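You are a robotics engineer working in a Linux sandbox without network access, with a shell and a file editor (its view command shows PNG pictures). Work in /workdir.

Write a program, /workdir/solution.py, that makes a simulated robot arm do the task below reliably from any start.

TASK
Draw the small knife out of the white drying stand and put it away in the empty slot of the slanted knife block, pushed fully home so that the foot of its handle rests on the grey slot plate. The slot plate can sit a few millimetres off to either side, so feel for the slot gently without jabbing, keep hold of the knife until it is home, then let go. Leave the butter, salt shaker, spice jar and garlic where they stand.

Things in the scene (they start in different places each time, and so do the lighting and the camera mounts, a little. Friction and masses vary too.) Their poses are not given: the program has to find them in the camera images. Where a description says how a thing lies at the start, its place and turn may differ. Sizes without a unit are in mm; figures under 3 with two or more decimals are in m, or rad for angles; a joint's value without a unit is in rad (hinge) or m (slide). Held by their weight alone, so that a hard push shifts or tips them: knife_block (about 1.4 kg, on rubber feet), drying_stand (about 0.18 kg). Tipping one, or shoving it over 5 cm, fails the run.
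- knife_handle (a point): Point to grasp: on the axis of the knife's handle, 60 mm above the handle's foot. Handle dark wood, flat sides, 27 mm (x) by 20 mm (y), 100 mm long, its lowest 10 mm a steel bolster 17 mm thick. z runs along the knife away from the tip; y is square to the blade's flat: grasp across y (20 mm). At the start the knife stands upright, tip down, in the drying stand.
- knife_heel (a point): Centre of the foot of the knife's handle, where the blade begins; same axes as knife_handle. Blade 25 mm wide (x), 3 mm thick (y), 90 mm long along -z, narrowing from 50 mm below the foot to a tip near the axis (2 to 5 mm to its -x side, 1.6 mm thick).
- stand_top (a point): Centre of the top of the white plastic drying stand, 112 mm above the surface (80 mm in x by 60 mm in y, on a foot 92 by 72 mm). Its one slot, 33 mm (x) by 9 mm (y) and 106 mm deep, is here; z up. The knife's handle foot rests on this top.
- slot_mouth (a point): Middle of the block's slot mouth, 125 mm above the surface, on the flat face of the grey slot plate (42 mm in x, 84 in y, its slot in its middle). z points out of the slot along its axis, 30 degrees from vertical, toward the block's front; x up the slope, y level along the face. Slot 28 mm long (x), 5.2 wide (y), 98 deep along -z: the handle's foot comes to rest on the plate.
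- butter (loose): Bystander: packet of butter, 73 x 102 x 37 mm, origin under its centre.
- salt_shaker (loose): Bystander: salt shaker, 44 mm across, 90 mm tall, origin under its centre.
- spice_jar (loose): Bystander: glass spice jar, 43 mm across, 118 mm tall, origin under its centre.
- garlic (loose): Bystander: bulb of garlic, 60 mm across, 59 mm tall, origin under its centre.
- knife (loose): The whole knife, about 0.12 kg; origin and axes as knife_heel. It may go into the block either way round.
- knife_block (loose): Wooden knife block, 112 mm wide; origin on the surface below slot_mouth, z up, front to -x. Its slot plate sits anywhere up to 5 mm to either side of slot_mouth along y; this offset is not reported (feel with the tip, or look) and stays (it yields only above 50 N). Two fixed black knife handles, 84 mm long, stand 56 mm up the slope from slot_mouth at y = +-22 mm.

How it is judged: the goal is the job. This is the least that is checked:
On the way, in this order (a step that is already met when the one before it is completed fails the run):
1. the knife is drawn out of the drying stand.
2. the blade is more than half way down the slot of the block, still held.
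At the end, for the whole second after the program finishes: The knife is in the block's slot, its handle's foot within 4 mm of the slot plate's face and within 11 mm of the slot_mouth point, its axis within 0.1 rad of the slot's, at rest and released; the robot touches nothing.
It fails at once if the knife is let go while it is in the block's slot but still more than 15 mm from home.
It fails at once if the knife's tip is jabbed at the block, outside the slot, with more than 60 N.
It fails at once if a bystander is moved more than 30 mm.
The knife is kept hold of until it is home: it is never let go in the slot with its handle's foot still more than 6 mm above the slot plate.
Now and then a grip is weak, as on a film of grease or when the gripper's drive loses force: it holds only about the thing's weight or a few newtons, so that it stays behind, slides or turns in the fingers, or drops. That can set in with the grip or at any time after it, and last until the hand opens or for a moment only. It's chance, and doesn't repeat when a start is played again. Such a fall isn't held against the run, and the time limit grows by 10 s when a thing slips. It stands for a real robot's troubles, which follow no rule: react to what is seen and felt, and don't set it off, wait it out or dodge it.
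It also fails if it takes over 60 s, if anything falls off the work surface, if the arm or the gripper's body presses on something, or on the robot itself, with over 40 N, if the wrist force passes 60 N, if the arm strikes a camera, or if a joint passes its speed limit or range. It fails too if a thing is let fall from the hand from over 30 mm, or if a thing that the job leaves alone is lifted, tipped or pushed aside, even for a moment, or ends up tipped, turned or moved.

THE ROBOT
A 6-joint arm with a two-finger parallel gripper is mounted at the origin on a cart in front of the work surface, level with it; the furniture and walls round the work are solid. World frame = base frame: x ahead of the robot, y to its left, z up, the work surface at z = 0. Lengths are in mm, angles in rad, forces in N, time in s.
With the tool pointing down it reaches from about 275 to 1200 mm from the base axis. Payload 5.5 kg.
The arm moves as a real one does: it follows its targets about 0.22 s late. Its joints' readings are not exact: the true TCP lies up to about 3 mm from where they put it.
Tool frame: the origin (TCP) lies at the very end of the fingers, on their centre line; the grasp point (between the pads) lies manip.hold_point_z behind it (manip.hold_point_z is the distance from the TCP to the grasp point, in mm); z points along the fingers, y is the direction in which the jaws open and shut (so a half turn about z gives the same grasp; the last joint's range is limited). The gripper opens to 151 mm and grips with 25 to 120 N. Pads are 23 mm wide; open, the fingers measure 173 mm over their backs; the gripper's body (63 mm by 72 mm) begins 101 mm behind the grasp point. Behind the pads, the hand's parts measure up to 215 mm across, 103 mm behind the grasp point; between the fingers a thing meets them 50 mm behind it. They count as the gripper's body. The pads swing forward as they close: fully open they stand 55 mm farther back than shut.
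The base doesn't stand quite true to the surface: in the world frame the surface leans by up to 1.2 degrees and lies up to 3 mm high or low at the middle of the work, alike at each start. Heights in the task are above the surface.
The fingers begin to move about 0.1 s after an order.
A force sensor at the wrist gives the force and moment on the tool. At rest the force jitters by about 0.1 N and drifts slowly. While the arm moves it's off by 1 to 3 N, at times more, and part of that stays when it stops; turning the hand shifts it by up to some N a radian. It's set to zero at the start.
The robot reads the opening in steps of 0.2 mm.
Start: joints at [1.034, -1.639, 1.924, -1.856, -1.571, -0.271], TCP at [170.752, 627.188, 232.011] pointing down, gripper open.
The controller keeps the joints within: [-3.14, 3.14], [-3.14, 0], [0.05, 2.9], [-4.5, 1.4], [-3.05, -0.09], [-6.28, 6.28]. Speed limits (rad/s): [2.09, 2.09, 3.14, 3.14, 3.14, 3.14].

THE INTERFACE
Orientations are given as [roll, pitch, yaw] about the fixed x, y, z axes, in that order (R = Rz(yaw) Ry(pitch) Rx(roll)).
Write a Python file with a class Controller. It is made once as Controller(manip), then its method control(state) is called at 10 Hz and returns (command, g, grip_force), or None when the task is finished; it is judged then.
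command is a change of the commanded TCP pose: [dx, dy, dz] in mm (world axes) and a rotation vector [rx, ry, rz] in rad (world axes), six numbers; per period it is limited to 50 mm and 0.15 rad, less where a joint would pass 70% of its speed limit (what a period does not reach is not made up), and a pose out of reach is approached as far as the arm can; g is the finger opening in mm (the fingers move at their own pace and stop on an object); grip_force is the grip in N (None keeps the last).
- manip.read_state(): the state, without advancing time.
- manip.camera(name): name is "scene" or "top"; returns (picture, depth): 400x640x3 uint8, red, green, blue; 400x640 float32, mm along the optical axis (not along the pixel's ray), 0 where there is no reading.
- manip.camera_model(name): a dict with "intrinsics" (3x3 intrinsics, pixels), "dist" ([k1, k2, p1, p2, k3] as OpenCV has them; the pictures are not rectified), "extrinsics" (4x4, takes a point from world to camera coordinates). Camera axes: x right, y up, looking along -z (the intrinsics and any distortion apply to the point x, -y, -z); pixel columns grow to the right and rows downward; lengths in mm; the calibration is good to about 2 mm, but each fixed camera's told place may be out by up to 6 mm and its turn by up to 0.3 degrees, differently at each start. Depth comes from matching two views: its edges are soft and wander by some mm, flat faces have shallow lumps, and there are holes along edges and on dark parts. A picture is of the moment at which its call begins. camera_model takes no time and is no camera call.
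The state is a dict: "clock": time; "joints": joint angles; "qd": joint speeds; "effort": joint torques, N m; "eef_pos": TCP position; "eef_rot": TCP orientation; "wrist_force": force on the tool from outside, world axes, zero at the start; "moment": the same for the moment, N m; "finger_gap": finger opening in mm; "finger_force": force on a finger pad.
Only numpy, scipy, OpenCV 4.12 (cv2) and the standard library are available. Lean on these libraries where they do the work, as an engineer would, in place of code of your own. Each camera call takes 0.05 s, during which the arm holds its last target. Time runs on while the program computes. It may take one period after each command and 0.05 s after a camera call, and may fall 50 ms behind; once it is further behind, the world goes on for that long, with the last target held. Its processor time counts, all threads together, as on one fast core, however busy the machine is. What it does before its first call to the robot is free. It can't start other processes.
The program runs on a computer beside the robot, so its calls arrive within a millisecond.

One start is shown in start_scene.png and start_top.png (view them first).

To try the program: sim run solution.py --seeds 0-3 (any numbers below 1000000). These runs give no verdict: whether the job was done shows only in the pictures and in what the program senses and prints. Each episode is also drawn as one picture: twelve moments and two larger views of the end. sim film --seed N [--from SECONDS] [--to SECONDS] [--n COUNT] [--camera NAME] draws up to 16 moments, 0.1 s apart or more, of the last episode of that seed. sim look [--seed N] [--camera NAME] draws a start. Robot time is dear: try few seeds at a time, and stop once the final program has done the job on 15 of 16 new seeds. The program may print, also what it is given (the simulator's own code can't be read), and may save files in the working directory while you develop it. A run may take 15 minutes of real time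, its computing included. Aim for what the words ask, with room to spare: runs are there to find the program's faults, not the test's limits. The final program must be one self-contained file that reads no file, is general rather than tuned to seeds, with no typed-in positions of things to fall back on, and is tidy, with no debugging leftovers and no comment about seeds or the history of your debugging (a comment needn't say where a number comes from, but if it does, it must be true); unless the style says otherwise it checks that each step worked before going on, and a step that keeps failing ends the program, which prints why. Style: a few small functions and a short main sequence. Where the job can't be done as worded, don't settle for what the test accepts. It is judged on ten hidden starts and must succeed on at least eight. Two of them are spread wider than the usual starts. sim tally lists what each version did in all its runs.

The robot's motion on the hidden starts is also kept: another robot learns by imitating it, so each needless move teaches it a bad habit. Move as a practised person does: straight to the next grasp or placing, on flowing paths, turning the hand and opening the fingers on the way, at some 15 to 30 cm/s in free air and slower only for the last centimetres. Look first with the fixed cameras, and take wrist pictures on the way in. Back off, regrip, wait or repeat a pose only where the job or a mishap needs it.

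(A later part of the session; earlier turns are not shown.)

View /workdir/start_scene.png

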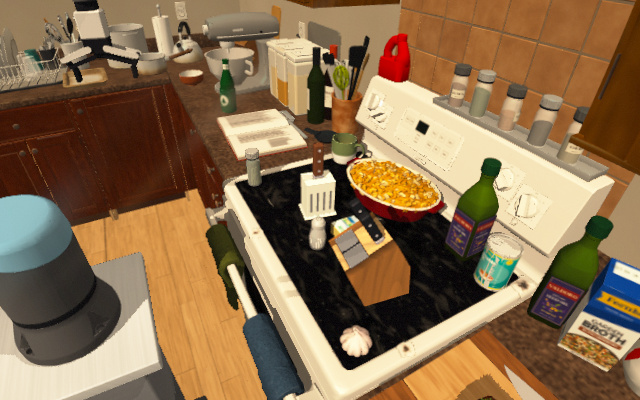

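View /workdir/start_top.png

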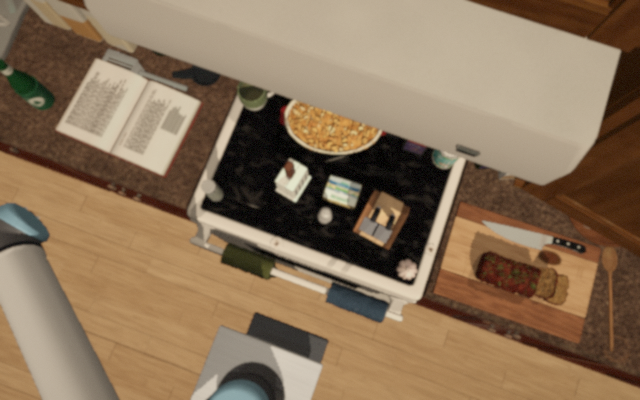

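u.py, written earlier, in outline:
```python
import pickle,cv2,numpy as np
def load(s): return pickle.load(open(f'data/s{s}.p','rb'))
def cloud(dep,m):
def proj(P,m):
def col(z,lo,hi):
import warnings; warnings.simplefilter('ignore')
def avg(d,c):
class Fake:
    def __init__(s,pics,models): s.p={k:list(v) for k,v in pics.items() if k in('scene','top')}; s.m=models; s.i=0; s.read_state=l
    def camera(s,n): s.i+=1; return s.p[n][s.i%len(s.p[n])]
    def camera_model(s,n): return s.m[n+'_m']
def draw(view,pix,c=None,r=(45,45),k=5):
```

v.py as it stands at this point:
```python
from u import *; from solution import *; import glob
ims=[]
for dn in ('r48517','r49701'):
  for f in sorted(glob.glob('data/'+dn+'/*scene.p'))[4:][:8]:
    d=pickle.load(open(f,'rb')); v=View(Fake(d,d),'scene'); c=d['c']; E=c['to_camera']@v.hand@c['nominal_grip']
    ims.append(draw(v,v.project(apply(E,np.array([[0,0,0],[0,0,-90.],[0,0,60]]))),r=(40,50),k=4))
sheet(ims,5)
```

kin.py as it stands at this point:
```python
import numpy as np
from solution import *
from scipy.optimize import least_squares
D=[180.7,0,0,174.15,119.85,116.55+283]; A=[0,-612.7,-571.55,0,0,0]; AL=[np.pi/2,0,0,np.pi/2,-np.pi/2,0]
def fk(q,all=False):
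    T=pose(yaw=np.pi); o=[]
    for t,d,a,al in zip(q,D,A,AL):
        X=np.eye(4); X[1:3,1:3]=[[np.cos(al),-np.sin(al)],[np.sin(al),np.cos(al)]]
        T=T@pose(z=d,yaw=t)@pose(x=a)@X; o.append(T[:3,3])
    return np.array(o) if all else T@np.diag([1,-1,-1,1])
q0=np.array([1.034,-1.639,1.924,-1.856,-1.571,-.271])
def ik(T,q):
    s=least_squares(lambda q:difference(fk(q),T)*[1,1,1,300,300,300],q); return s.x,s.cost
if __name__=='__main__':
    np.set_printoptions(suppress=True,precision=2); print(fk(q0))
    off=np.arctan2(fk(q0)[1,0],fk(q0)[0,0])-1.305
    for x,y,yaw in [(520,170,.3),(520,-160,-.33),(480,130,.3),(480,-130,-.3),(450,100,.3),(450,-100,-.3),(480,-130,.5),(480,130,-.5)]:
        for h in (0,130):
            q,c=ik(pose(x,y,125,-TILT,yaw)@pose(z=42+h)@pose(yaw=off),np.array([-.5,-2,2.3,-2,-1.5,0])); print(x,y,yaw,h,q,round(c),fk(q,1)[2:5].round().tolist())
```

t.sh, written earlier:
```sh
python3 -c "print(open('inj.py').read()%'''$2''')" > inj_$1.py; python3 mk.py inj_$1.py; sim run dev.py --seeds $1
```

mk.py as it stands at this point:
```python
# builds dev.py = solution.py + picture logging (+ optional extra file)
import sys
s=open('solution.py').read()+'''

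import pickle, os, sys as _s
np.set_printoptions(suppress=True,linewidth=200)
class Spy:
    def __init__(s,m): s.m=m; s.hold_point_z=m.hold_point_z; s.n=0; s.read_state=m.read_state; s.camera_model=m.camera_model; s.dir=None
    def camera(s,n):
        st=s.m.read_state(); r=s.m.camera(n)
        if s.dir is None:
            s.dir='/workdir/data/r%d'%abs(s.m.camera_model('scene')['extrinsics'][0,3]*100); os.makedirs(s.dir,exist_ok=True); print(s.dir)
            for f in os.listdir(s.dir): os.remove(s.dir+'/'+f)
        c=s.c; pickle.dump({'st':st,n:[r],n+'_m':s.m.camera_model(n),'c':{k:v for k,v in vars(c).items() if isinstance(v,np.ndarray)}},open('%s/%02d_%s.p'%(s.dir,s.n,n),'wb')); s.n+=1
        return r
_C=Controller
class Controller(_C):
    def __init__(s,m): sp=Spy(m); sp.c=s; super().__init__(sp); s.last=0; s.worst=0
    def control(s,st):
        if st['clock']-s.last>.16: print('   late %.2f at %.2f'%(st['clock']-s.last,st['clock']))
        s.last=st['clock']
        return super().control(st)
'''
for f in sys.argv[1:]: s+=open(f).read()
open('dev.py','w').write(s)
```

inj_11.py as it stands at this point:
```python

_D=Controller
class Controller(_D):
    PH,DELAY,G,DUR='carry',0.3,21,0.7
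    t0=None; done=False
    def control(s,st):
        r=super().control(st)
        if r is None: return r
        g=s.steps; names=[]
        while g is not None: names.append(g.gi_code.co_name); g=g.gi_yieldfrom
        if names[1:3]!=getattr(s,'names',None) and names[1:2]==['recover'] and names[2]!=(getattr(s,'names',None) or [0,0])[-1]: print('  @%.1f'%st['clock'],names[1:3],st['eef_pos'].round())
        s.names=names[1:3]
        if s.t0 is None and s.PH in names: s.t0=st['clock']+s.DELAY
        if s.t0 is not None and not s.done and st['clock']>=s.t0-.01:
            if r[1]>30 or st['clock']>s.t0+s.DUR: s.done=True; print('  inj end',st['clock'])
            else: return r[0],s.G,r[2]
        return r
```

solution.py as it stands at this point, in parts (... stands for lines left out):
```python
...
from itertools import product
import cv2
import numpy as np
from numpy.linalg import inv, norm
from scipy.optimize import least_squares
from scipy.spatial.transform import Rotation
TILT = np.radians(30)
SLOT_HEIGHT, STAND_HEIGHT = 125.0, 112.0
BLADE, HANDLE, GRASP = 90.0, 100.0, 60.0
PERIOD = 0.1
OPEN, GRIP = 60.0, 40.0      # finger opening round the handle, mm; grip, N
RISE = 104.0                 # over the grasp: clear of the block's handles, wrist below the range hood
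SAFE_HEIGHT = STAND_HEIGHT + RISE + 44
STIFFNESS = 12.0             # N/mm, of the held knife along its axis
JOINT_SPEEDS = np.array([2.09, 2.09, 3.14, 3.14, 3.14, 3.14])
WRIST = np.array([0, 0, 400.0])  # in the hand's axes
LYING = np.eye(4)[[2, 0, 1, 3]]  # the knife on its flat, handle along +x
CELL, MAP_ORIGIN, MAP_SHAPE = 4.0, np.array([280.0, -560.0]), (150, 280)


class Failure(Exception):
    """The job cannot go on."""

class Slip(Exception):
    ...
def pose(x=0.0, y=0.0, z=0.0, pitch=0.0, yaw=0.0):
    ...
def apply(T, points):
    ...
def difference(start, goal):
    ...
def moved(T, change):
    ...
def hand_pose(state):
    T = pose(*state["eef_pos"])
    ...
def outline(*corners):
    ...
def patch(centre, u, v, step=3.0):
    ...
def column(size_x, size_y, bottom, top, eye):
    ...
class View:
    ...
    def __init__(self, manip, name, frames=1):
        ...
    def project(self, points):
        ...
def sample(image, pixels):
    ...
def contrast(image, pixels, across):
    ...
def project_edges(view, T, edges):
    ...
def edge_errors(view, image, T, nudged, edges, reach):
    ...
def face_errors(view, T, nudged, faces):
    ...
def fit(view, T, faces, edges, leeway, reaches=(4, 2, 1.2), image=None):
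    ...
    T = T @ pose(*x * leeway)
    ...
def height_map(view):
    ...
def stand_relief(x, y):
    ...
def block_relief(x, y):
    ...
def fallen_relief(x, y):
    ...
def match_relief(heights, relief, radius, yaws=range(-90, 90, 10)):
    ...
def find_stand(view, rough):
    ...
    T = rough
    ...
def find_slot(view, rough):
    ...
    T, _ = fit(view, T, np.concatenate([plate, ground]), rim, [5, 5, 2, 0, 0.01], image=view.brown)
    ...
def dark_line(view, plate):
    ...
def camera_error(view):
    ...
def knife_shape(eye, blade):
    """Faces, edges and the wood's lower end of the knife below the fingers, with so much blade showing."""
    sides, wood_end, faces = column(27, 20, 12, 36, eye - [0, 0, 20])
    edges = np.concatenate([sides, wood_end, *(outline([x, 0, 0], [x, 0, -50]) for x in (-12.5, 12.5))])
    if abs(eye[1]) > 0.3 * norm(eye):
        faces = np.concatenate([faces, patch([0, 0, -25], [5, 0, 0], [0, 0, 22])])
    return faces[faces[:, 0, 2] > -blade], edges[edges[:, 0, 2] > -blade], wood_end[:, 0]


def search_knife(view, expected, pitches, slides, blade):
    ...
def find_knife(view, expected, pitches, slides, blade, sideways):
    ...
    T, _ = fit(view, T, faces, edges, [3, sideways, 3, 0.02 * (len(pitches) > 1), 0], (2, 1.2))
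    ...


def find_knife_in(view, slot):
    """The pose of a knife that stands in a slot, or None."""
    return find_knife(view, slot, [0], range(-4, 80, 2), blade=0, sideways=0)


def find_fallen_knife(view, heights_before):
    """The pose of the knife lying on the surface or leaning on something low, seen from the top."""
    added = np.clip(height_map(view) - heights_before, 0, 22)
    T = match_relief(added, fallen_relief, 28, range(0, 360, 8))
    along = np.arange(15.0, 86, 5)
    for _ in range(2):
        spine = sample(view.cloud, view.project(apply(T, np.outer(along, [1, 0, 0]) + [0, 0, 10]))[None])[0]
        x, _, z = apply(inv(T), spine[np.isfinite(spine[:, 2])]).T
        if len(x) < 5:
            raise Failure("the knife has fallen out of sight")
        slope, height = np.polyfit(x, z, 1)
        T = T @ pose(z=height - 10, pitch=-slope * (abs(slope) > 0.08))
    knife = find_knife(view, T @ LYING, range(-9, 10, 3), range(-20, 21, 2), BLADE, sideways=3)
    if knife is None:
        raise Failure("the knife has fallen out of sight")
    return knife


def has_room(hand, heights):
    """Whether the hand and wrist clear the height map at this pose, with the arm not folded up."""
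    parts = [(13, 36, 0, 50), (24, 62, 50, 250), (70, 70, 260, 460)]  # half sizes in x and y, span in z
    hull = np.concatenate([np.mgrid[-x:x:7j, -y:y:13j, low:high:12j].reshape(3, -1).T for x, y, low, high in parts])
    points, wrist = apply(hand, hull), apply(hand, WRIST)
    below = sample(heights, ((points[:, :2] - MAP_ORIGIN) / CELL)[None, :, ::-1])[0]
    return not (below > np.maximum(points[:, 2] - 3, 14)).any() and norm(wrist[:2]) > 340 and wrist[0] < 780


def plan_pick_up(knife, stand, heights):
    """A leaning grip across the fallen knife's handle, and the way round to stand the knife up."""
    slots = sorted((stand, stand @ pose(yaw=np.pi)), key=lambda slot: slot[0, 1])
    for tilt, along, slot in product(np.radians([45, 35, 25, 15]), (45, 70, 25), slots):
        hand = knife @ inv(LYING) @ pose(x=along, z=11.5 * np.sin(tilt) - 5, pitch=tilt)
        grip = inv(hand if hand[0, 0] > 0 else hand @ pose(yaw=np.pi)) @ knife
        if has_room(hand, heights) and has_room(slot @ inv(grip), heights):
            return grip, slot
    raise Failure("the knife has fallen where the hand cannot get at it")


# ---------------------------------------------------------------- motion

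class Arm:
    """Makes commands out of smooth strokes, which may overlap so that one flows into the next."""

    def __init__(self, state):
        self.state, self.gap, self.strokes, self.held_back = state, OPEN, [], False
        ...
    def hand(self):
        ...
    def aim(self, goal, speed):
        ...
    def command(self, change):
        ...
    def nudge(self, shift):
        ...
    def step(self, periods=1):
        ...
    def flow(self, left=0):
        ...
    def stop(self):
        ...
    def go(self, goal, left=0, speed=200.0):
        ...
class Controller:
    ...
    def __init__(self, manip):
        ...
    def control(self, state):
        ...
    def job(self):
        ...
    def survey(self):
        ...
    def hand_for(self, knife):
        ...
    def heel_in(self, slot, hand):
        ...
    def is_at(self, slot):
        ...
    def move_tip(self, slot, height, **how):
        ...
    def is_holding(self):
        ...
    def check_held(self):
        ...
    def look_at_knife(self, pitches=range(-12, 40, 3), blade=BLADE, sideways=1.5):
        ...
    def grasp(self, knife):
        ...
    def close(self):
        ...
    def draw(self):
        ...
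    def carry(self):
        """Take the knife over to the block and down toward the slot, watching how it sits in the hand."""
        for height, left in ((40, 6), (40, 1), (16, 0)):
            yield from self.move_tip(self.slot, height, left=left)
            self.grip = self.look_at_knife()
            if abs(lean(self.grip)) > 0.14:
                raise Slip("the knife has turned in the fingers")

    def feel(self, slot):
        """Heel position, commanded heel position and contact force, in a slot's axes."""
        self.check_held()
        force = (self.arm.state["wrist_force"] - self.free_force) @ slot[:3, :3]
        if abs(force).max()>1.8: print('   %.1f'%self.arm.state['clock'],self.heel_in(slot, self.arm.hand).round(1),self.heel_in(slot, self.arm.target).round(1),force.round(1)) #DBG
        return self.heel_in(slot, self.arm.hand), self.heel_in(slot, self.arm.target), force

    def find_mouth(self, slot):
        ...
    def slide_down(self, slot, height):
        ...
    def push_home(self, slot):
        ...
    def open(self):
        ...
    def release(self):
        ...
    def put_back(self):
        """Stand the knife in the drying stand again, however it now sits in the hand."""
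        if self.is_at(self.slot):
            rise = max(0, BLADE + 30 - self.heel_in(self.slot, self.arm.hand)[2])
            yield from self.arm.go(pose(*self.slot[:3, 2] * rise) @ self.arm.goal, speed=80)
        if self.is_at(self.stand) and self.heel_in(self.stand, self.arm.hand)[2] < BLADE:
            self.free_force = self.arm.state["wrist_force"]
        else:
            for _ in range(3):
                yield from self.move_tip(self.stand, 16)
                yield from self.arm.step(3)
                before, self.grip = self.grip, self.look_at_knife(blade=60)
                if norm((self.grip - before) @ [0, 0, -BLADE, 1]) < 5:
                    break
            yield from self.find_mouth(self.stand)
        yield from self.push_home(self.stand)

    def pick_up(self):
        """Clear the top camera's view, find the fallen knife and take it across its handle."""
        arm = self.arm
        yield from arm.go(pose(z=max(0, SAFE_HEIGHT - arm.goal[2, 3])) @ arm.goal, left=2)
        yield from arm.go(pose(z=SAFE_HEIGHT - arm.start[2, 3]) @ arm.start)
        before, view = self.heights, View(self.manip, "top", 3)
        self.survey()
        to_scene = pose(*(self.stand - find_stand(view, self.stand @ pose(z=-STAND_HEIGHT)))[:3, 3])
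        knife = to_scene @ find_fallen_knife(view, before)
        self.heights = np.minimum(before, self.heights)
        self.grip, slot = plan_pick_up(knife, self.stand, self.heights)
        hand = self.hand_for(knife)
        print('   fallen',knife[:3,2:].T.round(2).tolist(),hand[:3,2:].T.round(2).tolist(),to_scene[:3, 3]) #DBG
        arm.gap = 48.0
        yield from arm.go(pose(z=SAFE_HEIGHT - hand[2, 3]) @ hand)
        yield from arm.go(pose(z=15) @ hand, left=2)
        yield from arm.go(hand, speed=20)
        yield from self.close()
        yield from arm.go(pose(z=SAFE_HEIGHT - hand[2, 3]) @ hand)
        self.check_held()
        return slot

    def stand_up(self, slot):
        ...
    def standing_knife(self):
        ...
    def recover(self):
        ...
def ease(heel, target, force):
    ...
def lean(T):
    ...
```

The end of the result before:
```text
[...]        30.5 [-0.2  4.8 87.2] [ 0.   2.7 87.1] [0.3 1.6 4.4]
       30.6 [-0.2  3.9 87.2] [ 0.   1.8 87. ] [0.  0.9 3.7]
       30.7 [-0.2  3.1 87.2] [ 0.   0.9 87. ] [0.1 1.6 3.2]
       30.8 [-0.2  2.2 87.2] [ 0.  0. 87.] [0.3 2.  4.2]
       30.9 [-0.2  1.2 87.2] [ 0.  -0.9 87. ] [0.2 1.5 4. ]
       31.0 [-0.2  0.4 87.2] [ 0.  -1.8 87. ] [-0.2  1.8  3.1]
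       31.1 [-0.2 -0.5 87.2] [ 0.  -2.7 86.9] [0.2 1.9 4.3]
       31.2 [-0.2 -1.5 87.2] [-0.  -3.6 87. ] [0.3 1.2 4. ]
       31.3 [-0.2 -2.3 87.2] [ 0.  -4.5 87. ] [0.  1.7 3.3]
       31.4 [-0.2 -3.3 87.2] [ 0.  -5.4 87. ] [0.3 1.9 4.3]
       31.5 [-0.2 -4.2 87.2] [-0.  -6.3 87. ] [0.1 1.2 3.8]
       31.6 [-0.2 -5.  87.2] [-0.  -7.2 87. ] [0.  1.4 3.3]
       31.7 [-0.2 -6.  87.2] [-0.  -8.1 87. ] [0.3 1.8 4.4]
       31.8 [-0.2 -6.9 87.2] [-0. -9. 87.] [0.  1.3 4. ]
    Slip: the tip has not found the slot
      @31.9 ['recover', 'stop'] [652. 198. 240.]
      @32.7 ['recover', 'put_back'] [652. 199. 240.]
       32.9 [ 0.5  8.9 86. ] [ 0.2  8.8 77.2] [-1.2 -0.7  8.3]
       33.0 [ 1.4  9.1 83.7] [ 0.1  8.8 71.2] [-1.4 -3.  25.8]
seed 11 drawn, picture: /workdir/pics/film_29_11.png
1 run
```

```bash
cd /workdir; sim film --seed 11 --from 17.5 --to 28.5 --n 12
```

```text
picture: /workdir/pics/part_2_11.png
```

View /workdir/pics/part_2_11.png

View /workdir/pics/film_29_11.png

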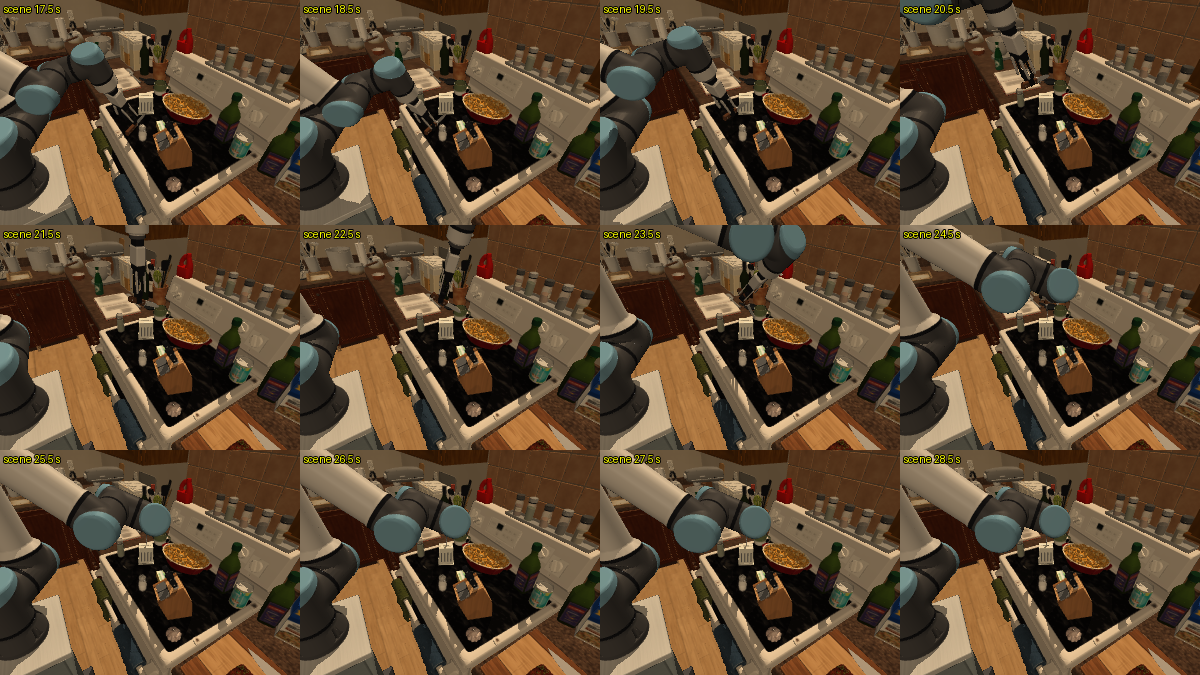

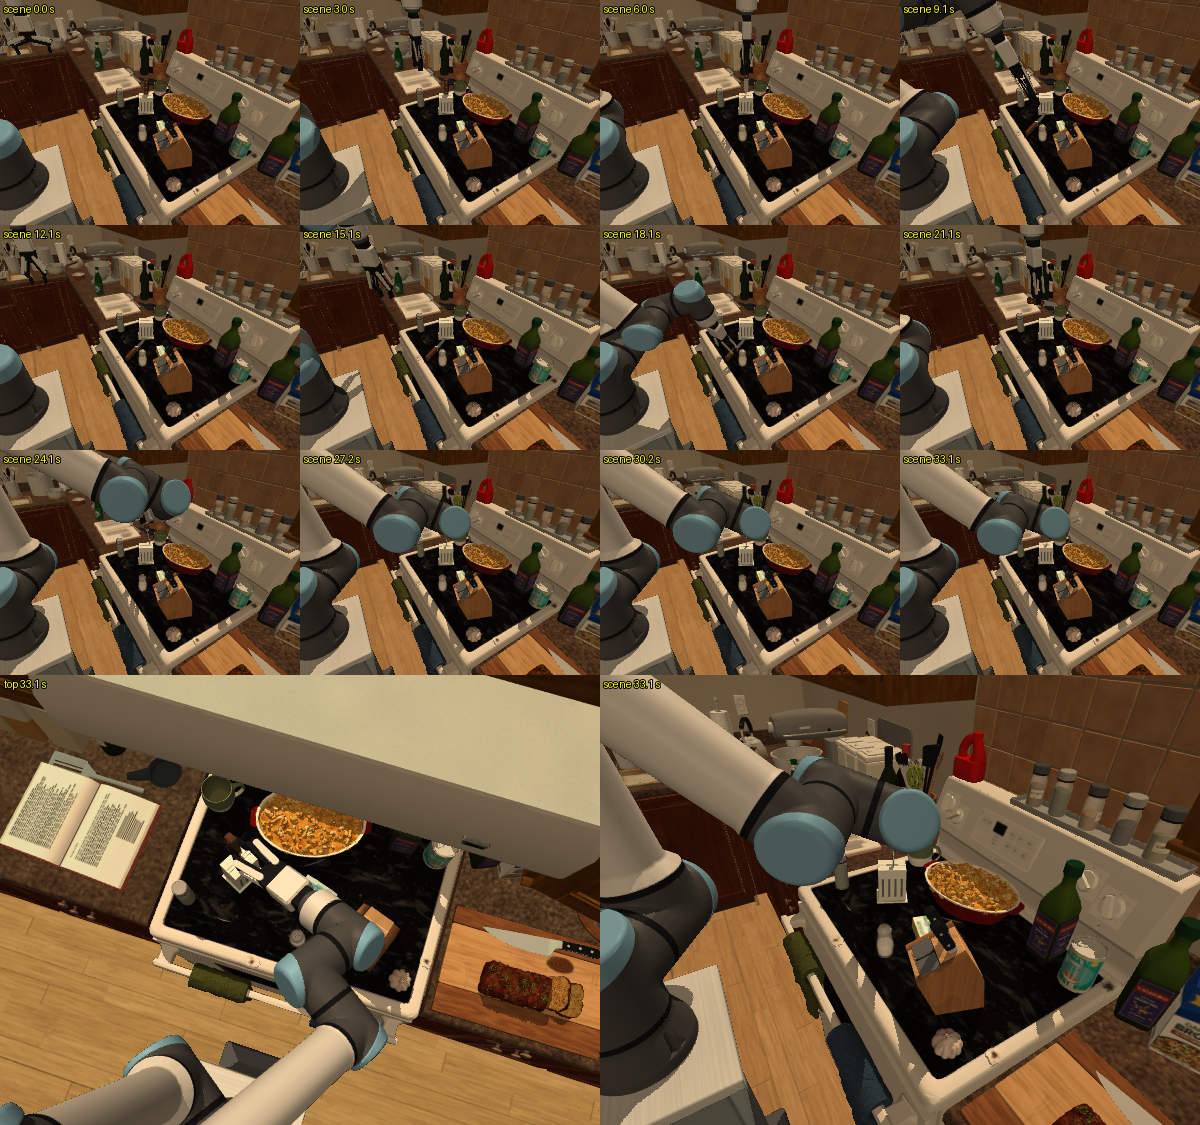

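```bash
cd /workdir; cp -r data/r48517 data/edge; python3 - <<'E'
s=open('solution.py').read()
def rep(a,b):
    global s
    assert s.count(a)==1,(a,s.count(a)); s=s.replace(a,b)
rep("eye - [0, 0, 20])","eye * [1, 1, 0])")
rep("self.arm.hand)[2] < BLADE:","self.arm.hand)[2] < BLADE - 6:")
rep('''    knife = find_knife(view, T @ LYING, range(-9, 10, 3), range(-20, 21, 2), BLADE, sideways=3)
    if knife is None:
        raise Failure("the knife has fallen out of sight")
    return knife
''','''    search = range(-9, 10, 3), range(-20, 21, 2), BLADE
    flat, on_edge = T @ LYING, T @ pose(z=-3.5) @ LYING @ pose(yaw=np.pi / 2)
''')
open('tmp.py','w').write(s.replace("    flat, on_edge =","    return T\n    flat, on_edge ="))
E
cat > v.py <<'E'
from u import *; from tmp import *; import glob
fs=sorted(glob.glob('data/edge/*top.p')); print(fs)
def V(fs):
    ds=[pickle.load(open(f,'rb')) for f in fs]; d=dict(ds[0]); d['top']=[x['top'][0] for x in ds]; return View(Fake(d,d),'top',len(fs))
a,b=V(fs[:2]),V(fs[2:5]); T=find_fallen_knife(b,height_map(a)); print(T)
c=b.project(T[:3,3]); im=draw(b,c[None],r=(45,45),k=8); b.picture=col(b.cloud[...,2],-10,40)[...,::-1]; sheet([im,draw(b,c[None],r=(45,45),k=8)],2)
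E
python3 v.py
```

View /workdir/o.png

```text
['data/edge/00_top.p', 'data/edge/01_top.p', 'data/edge/08_top.p', 'data/edge/09_top.p', 'data/edge/10_top.p', 'data/edge/11_top.p', 'data/edge/12_top.p']
[[ -0.88   0.47   0.   540.  ]
 [ -0.47  -0.88   0.   100.  ]
 [  0.     0.     1.    13.01]
 [  0.     0.     0.     1.  ]]
```

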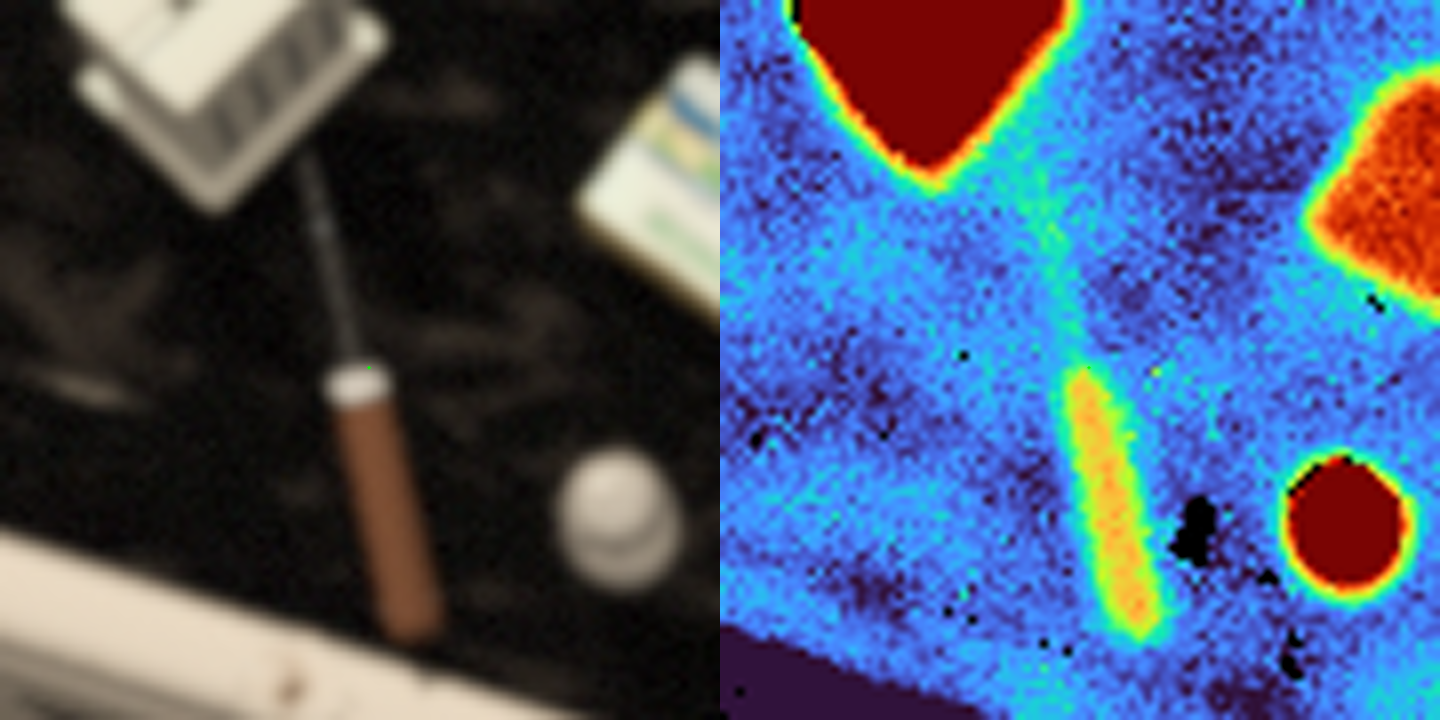

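```bash
cd /workdir; python3 - <<'E'
s=open('solution.py').read()
def rep(a,b):
    global s
    assert s.count(a)==1,(a,s.count(a)); s=s.replace(a,b)
rep("eye - [0, 0, 20])","eye * [1, 1, 0])")
rep("self.arm.hand)[2] < BLADE:","self.arm.hand)[2] < BLADE - 6:")
a=s.index("def find_fallen_knife"); b=s.index("def has_room")
s=s[:a]+'''def locate_fallen(view, heights_before):
    """Rough pose of the top of the fallen knife's handle, x along it, from what has changed."""
    T = match_relief(np.clip(height_map(view) - heights_before, 0, 22), fallen_relief, 28, range(0, 360, 8))
    spine = sample(view.cloud, view.project(apply(T, np.mgrid[15:86:5, :1, 20:21].reshape(3, -1).T))[None])[0]
    x, _, z = apply(inv(T), spine[np.isfinite(spine[:, 2])]).T
    if len(x) < 5 or z.mean() < 10:
        raise Failure("the knife has fallen out of sight")
    slope, height = np.polyfit(x, z, 1)
    return T @ (pose(z=height, pitch=-slope) if abs(slope) > 0.1 else pose(z=z.mean()))


def find_fallen(view, rough):
    """The fallen knife's heel pose, x along the handle and z up, and its roll: flat or on its edge."""
    found = []
    for roll, side, axis, blade in ((0, 13.5, -10, 12.5), (np.pi / 2, 10, -13.5, 3)):
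        edges = np.concatenate([outline([12, side, 0], [100, side, 0], [100, -side, 0], [12, -side, 0], [12, side, 0]),
                                *(outline([0, y, -8], [-50, y, -8]) for y in (-blade, blade))])
        T, _ = fit(view, rough, patch([55, 0, 0], [35, 0, 0], [0, 2, 0]), edges, [8, 8, 2, 0, 0.1], (5, 4, 2, 1.2))
        pixels, across = project_edges(view, T, edges)
        found.append((contrast(view.picture, pixels[None], across[None]).mean(), T @ pose(z=axis + 1), roll))
    score, T, roll = max(found, key=lambda f: f[0])
    print('   lying',[f[0] for f in found]) #DBG
    if score < 4:
        raise Failure("the knife has fallen out of sight")
    return T, roll


'''+s[b:]
a=s.index("def plan_pick_up"); b=s.index("# ---------------------------------------------------------------- motion")
s=s[:a]+'''def plan_pick_up(lying, roll, stand, heights):
    """The fallen knife's pose, a leaning grip across its handle, and the way round to stand it up."""
    knife = lying @ LYING @ pose(yaw=roll)
    for tilt, along in product(np.radians([45, 55, 35, 25, 15]), (45, 70, 25)):
        hand = lying @ pose(x=along, z=11.5 * np.sin(tilt) - 5, pitch=tilt)
        grip = inv(hand if hand[0, 0] > 0 else hand @ pose(yaw=np.pi)) @ knife
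        for slot in sorted((stand, stand @ pose(yaw=np.pi)), key=lambda T: (T @ inv(grip))[0, 2]):
            if has_room(hand, heights) and has_room(slot @ inv(grip), heights):
                return knife, grip, slot
    raise Failure("the knife has fallen where the hand cannot get at it")


'''+s[b:]
rep("    return not (below > np.maximum(points[:, 2] - 3, 14)).any() and norm(wrist[:2]) > 340 and wrist[0] < 780",
'''    unfolded = norm(wrist[:2]) > 240 and norm(wrist - SHOULDER) > 390
    return unfolded and wrist[0] < 780 and not (below > np.maximum(points[:, 2] - 3, 14)).any()''')
rep("LYING = np.eye","SHOULDER = np.array([0, 0, 180.0])\nLYING = np.eye")
rep('''        knife = to_scene @ find_fallen_knife(view, before)
        self.heights = np.minimum(before, self.heights)
        self.grip, slot = plan_pick_up(knife, self.stand, self.heights)
''','''        lying, roll = find_fallen(view, locate_fallen(view, before))
        self.heights = np.minimum(before, self.heights)
        knife, self.grip, slot = plan_pick_up(to_scene @ lying, roll, self.stand, self.heights)
''')
open('solution.py','w').write(s)
s=open('mk.py').read()
s=s.replace("        s.last=st['clock']\n","        s.last=st['clock']\n        if norm(st['wrist_force'])>22: print('   FORCE',st['clock'],st['wrist_force'].round())\n")
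open('mk.py','w').write(s)
E
sed -i 's/from tmp import/from solution import/; s/T=find_fallen_knife(b,height_map(a))/T,r=find_fallen(b,locate_fallen(b,height_map(a)));print(r)/' v.py; python3 v.py
sed -i 's/abs(force).max()>1.8/abs(force).max()>3/' solution.py
bash t.sh 11 "'carry',0.3,21,0.7"; bash t.sh 13 "'carry',0.7,21,0.7"
```

```text
['data/edge/00_top.p', 'data/edge/01_top.p', 'data/edge/08_top.p', 'data/edge/09_top.p', 'data/edge/10_top.p', 'data/edge/11_top.p', 'data/edge/12_top.p']
   lying [np.float32(5.606889), np.float32(6.874199)]
1.5707963267948966
[[ -0.85   0.53   0.   535.74]
 [ -0.53  -0.85   0.   103.29]
 [  0.     0.     1.     9.64]
 [  0.     0.     0.     1.  ]]
seed 11: ran (51.77 s, 1.22 s of it while the program computed)
  peaks (forces smoothed over 0.04 s; joint_speed as a share of its limit): {'wrist_N': 15.28, 'joint_speed': 0.7}
  printed:
    /workdir/data/r48517
       late 0.61 at 0.61
       cam [-6.   0.5 -0.4]
       grasp [-1.4  0.1  6.7] 18.816 40.828009843826294
       knife 2.63 [ 0.6 -1.1 -1.8] -0.0
      inj end 6.9083
    Slip: the knife is not between the fingers
      @7.3 ['recover', 'stop'] [520. -18. 266.]
      @8.1 ['recover', 'open'] [479. -81. 268.]
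       knife 1.46 [-5.3  0.  12.5] -0.0
       knife 1.32 [ 2.9  0.  42. ] -0.0
      @8.4 ['recover', 'pick_up'] [479. -81. 268.]
       lying [np.float32(8.057223), np.float32(6.852135)]
       fallen [[-0.77, -0.64, 0.0], [532.3, 110.96, 5.94]] [[-0.33, -0.27, 0.91], [519.01, 94.51, 6.16]] [ 1.87011731  2.43137248 -0.67454208]
       late 0.82 at 13.18
       grasp [ 0.6 -0.1  0.6] 25.152 33.99444222450256
    Slip: the knife is not between the fingers
      @20.0 ['recover', 'stop'] [520.  94. 237.]
      @20.8 ['recover', 'open'] [519.  94. 260.]
       knife 1.44 [-5.6 -0.  12. ] -0.0
       knife 1.32 [ 2.6  0.  41.9] -0.0
      @21.1 ['recover', 'pick_up'] [519.  94. 260.]
       lying [np.float32(8.046629), np.float32(6.863877)]
       fallen [[-0.77, -0.64, 0.0], [531.01, 111.33, 7.58]] [[-0.32, -0.27, 0.91], [517.8, 94.78, 7.8]] [1.21331237 1.5018146  0.66217468]
       late 0.82 at 25.14
       grasp [-2.7 -0.2  9.6] 24.384 41.29613399505615
      @31.9 ['recover', 'stand_up'] [519.  94. 237.]
       40.4 [ 0.  -0.   5.4] [-0.  -0.   2.9] [1.4 1.2 9. ]
       knife 0.75 [7.  0.  2.9] -0.0
       knife 1.33 [ 3.  -0.  41.8] -0.0
    Slip: the knife is not back in the stand
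      @41.7 ['recover', 'stop'] [612. 112. 178.]
      @42.6 ['recover', 'open'] [603.  97. 187.]
       knife 0.7 [ 6.7  0.  -4.6] -0.0
       knife 1.31 [ 2.7 -0.  41.8] -0.0
      @42.9 ['recover', 'pick_up'] [603.  97. 187.]
       lying [np.float32(6.7982955), np.float32(6.2012663)]
    Giving up: the knife has fallen where the hand cannot get at it
seed 11 drawn, picture: /workdir/pics/film_30_11.png
1 run
seed 13: ran (20.48 s, 0.58 s of it while the program computed)
  peaks (forces smoothed over 0.04 s; joint_speed as a share of its limit): {'wrist_N': 9.8, 'joint_speed': 0.35}
  printed:
    /workdir/data/r50136
       late 0.62 at 0.62
       cam [-6.9  0.8  3.5]
       grasp [-0.7  0.8  7.2] 18.816 40.32329320907593
       knife 2.56 [  1.2  -1.2 -33.2] 0.0
    Slip: the knife is staying behind in the stand
      @7.4 ['recover', 'stop'] [ 583. -244.  234.]
      @8.2 ['recover', 'put_back'] [ 582. -243.  255.]
       knife 2.73 [  1.1   0.  -34.9] -0.5
       10.3 [ 1.3 -1.2  1.6] [ 1.1 -1.2  0. ] [-1.2  0.   7. ]
       knife 2.79 [0.6 0.  1. ] -0.0
      @10.4 ['recover', 'open'] [ 583. -244.  186.]
       knife 2.61 [0.5 0.  1.6] -0.0
       grasp [0.2 0.3 4.8] 18.816 40.209322571754456
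       knife 2.75 [ 0.7 -1.3 -0.9] 0.0
      inj end 14.1167
    Slip: the knife is not between the fingers
      @14.5 ['recover', 'stop'] [482.  90. 268.]
      @15.3 ['recover', 'open'] [459. 158. 270.]
       knife 0.87 [-5.9  0.  29.4] -0.0
       knife 1.38 [ 1.3 -0.  19.8] -0.0
      @15.6 ['recover', 'pick_up'] [459. 159. 270.]
       lying [np.float32(5.341688), np.float32(6.566321)]
    Giving up: the knife has fallen where the hand cannot get at it
seed 13 drawn, picture: /workdir/pics/film_31_13.png
1 run
```

View /workdir/pics/film_30_11.png

View /workdir/pics/film_31_13.png

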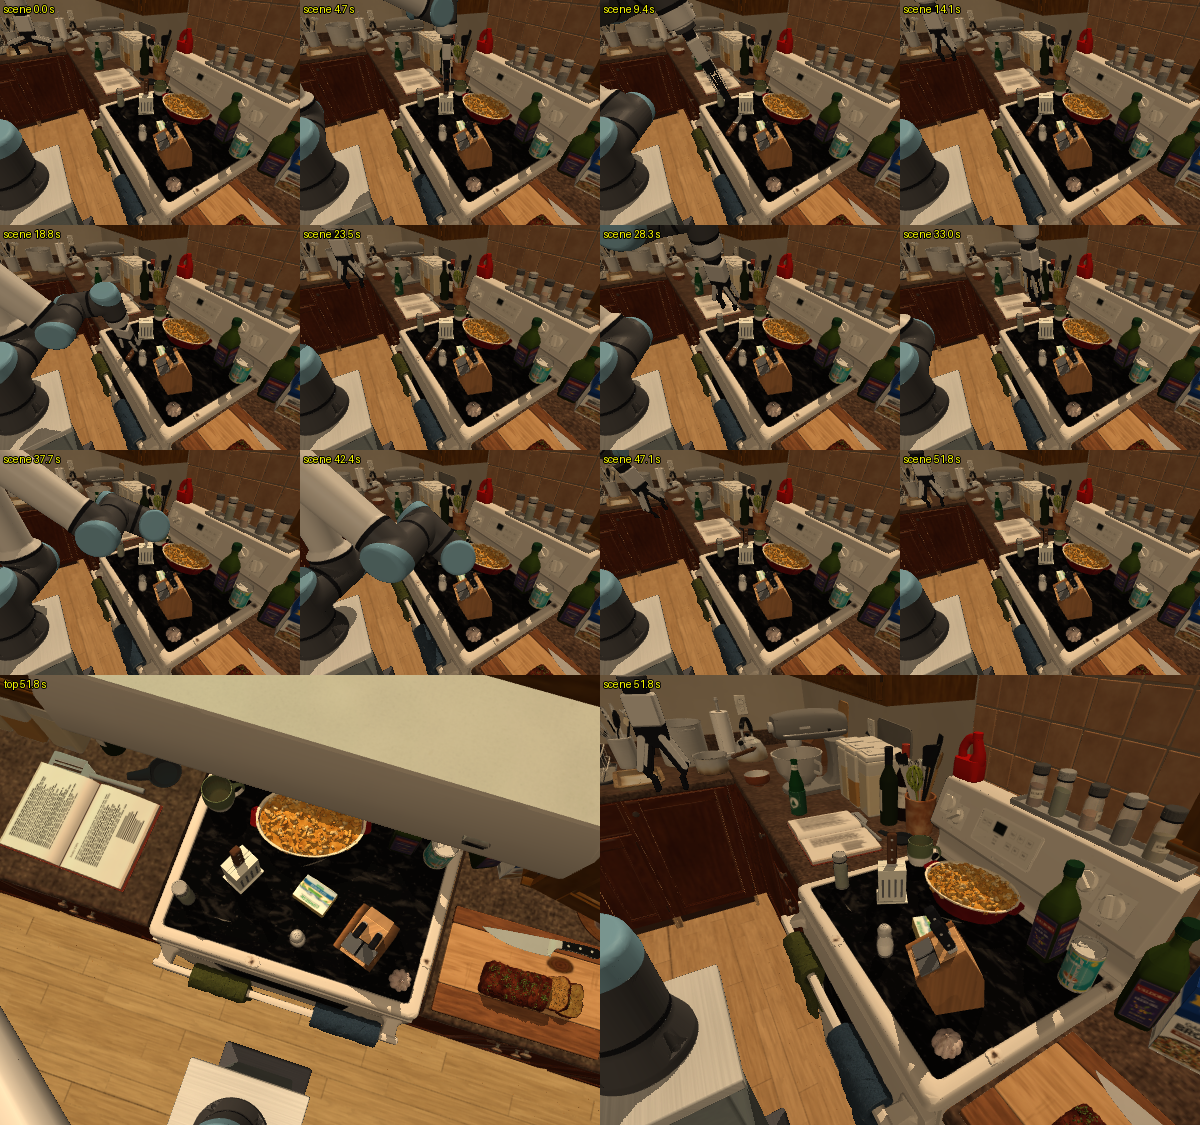

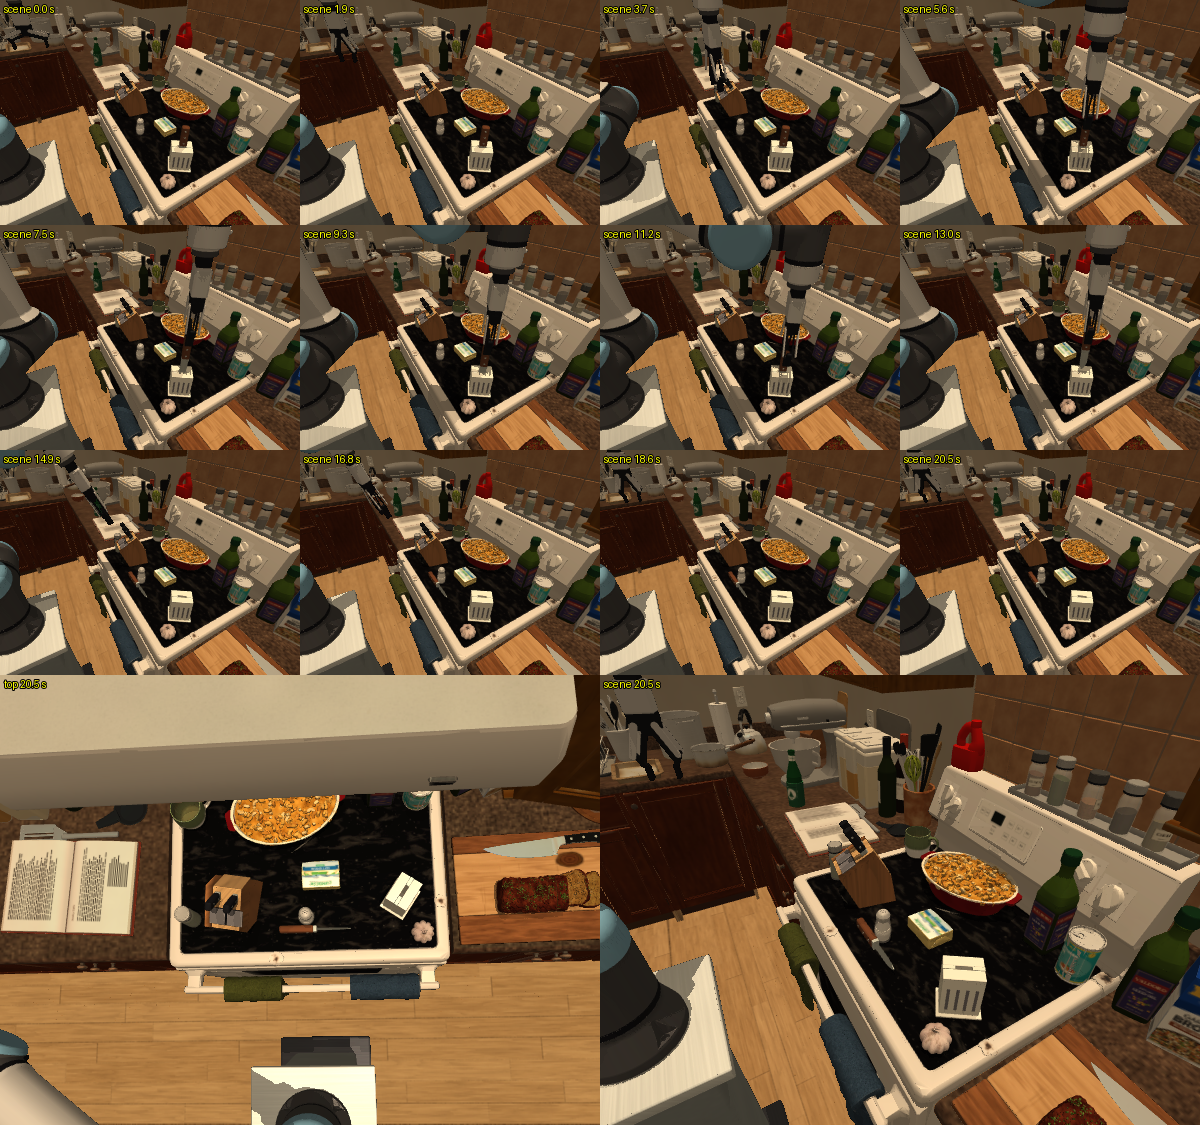

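```bash
cd /workdir; python3 - <<'E'
s=open('solution.py').read()
def rep(a,b):
    global s
    assert s.count(a)==1,(a,s.count(a)); s=s.replace(a,b)
a=s.index("    def pick_up(self)"); b=s.index("def ease(")
s=s[:a]+'''    def rise(self, **how):
        yield from self.arm.go(pose(z=max(0, SAFE_HEIGHT - self.arm.goal[2, 3])) @ self.arm.goal, **how)

    def pick_up(self, heights_before):
        """Take the fallen knife across its handle; returns the stand's slot, the way round to use it."""
        arm, view = self.arm, View(self.manip, "top", 3)
        to_scene = pose(*(self.stand - find_stand(view, self.stand @ pose(z=-STAND_HEIGHT)))[:3, 3])
        lying, roll = find_fallen(view, locate_fallen(view, heights_before))
        self.heights = np.minimum(heights_before, self.heights)
        knife, self.grip, slot = plan_pick_up(to_scene @ lying, roll, self.stand, self.heights)
        hand, arm.gap = self.hand_for(knife), 48.0
        print('   fallen',knife[:3,2:].T.round(2).tolist(),hand[:3,2:].T.round(2).tolist(),to_scene[:3, 3]) #DBG
        yield from arm.go(pose(z=SAFE_HEIGHT - hand[2, 3]) @ hand)
        yield from arm.go(pose(z=15) @ hand, left=2)
        yield from arm.go(hand, speed=20)
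        yield from self.close()
        yield from self.rise()
        self.check_held()
        return slot

    def stand_up(self, slot):
        """Turn the picked-up knife upright and leave it in the stand."""
        yield from self.arm.go(pose(*(self.arm.goal + slot)[:2, 3] / 2, SAFE_HEIGHT))
        yield from self.move_tip(slot, 16)
        yield from self.find_mouth(slot)
        yield from self.slide_down(slot, -6)
        yield from self.open()
        yield from self.arm.go(self.arm.goal @ pose(z=70))
        yield from self.rise()

    def standing_knife(self):
        view = View(self.manip, "scene")
        knife = find_knife_in(view, self.stand)
        return find_knife_in(view, self.slot) if knife is None else knife

    def recover(self):
        """After a slip, get the knife standing free in a slot; returns its pose there."""
        yield from self.arm.stop()
        if self.is_holding():
            yield from self.put_back()
        yield from self.open()
        knife, heights = self.standing_knife(), self.heights
        if knife is None:  # clear the cameras' view and look afresh
            yield from self.rise(left=2)
            yield from self.arm.go(pose(*self.arm.start[:2, 3], SAFE_HEIGHT))
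            self.survey()
            knife = self.standing_knife()
        if knife is None:
            slot = yield from self.pick_up(heights)
            yield from self.stand_up(slot)
            knife = self.stand
        return knife


'''+s[b:]
rep("((40, 6), (40, 1), (16, 0))","((45, 7), (45, 1), (16, 0))")
open('solution.py','w').write(s)
E
cat > v.py <<'E'
from kin import *; import itertools
np.set_printoptions(suppress=True,precision=2,linewidth=200)
off=-0.2657-1.305
def tool(H): return H@pose(yaw=off)
rng=np.random.default_rng(0); res=[]
G=pose(z=-42)
for n in range(60):
    sg=rng.choice([-1,1]); B=pose(rng.uniform(490,600),sg*rng.uniform(130,220),125,-TILT,sg*.1+rng.uniform(-.45,.45)); S=pose(rng.uniform(520,670),-sg*rng.uniform(80,260),112,0,rng.uniform(-.8,.8))
    st=dict(eef_pos=[170.75,627.2,232],eef_rot=[np.pi,0,1.305],qd=np.zeros(6),wrist_force=np.zeros(3)); arm=Arm(st); q=q0; out=[]; cl=1e9; ch=1e9; ca=1e9
    for k,(g,l) in enumerate([(S@pose(z=104),2),(S,0),(S@pose(z=104),0),(B@pose(z=135),1),(B@pose(z=106),0)]):
        m=np.zeros(6)
        for c in arm.go(g@inv(G),l):
            q2,e=ik(tool(arm.target),q); m=np.maximum(m,abs(q2-q)/.1/JOINT_SPEEDS); q=q2
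            if k==3:
                P=apply(inv(B)@arm.target@G,np.array([[x,0,z] for x in(-12,12) for z in range(-70,100,10)]+[[0,0,-90]]))
                t=P[-1]
                if abs(t[1])<62 and t[0]<75: cl=min(cl,t[2])
                for y in(-22,22): ch=min(ch,norm(np.maximum(abs(P-[56,y,42])-[13,8,42],0),axis=1).min())
        out.append(m.max()); 
    res.append([*B[:2,3],np.arctan2(-B[0,1],B[1,1]),*S[:2,3],out[0],out[3],m.argmax(),cl,ch])
res=np.array(res); print(res[np.argsort(-res[:,6])][:12]); print(res[np.argsort(res[:,8])][:5]); print(res[np.argsort(res[:,9])][:5]); print(res[:,5].max(),np.median(res[:,6]))
E
python3 v.py
```

```text
[[ 493.12 -141.19    0.05  617.08  190.77    0.25    0.66    3.     24.73   16.09]
 [ 498.09 -136.33    0.23  615.11  169.38    0.26    0.64    3.     12.64    8.95]
 [ 518.48 -151.75    0.25  553.88  102.42    0.29    0.64    3.     20.41   14.44]
 [ 490.7  -199.54    0.33  608.48  137.54    0.27    0.6     3.     11.61    6.19]
 [ 527.59 -151.5     0.19  607.75  165.79    0.26    0.59    3.     23.09   14.66]
 [ 533.41 -150.91    0.12  616.56  210.64    0.23    0.58    3.     27.45   18.19]
 [ 498.11 -152.18   -0.03  579.13  258.56    0.25    0.57    3.     33.7    25.01]
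 [ 509.3  -190.73   -0.22  569.48  249.86    0.23    0.55    3.     40.13   31.68]
 [ 497.18 -205.15   -0.21  568.83  258.92    0.25    0.54    3.     39.7    31.08]
 [ 491.97 -182.2    -0.38  666.33   99.35    0.25    0.52    3.     33.82   24.93]
 [ 553.66 -147.75    0.18  593.33  257.97    0.22    0.52    3.     31.08   21.38]
 [ 537.14 -168.14   -0.02  538.4   248.08    0.26    0.51    3.     37.72   30.41]]
[[ 490.7  -199.54    0.33  608.48  137.54    0.27    0.6     3.     11.61    6.19]
 [ 498.09 -136.33    0.23  615.11  169.38    0.26    0.64    3.     12.64    8.95]
 [ 534.72  211.9    -0.31  643.41 -154.77    0.31    0.41    3.     14.66    8.75]
 [ 519.68  133.69   -0.34  641.99 -244.3     0.32    0.38    3.     14.88    7.04]
 [ 502.39  166.63   -0.35  631.66 -233.34    0.33    0.36    3.     17.65    7.02]]
[[ 490.7  -199.54    0.33  608.48  137.54    0.27    0.6     3.     11.61    6.19]
 [ 502.39  166.63   -0.35  631.66 -233.34    0.33    0.36    3.     17.65    7.02]
 [ 519.68  133.69   -0.34  641.99 -244.3     0.32    0.38    3.     14.88    7.04]
 [ 534.72  211.9    -0.31  643.41 -154.77    0.31    0.41    3.     14.66    8.75]
 [ 498.09 -136.33    0.23  615.11  169.38    0.26    0.64    3.     12.64    8.95]]
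0.3711739503152289 0.3724497656938921
```

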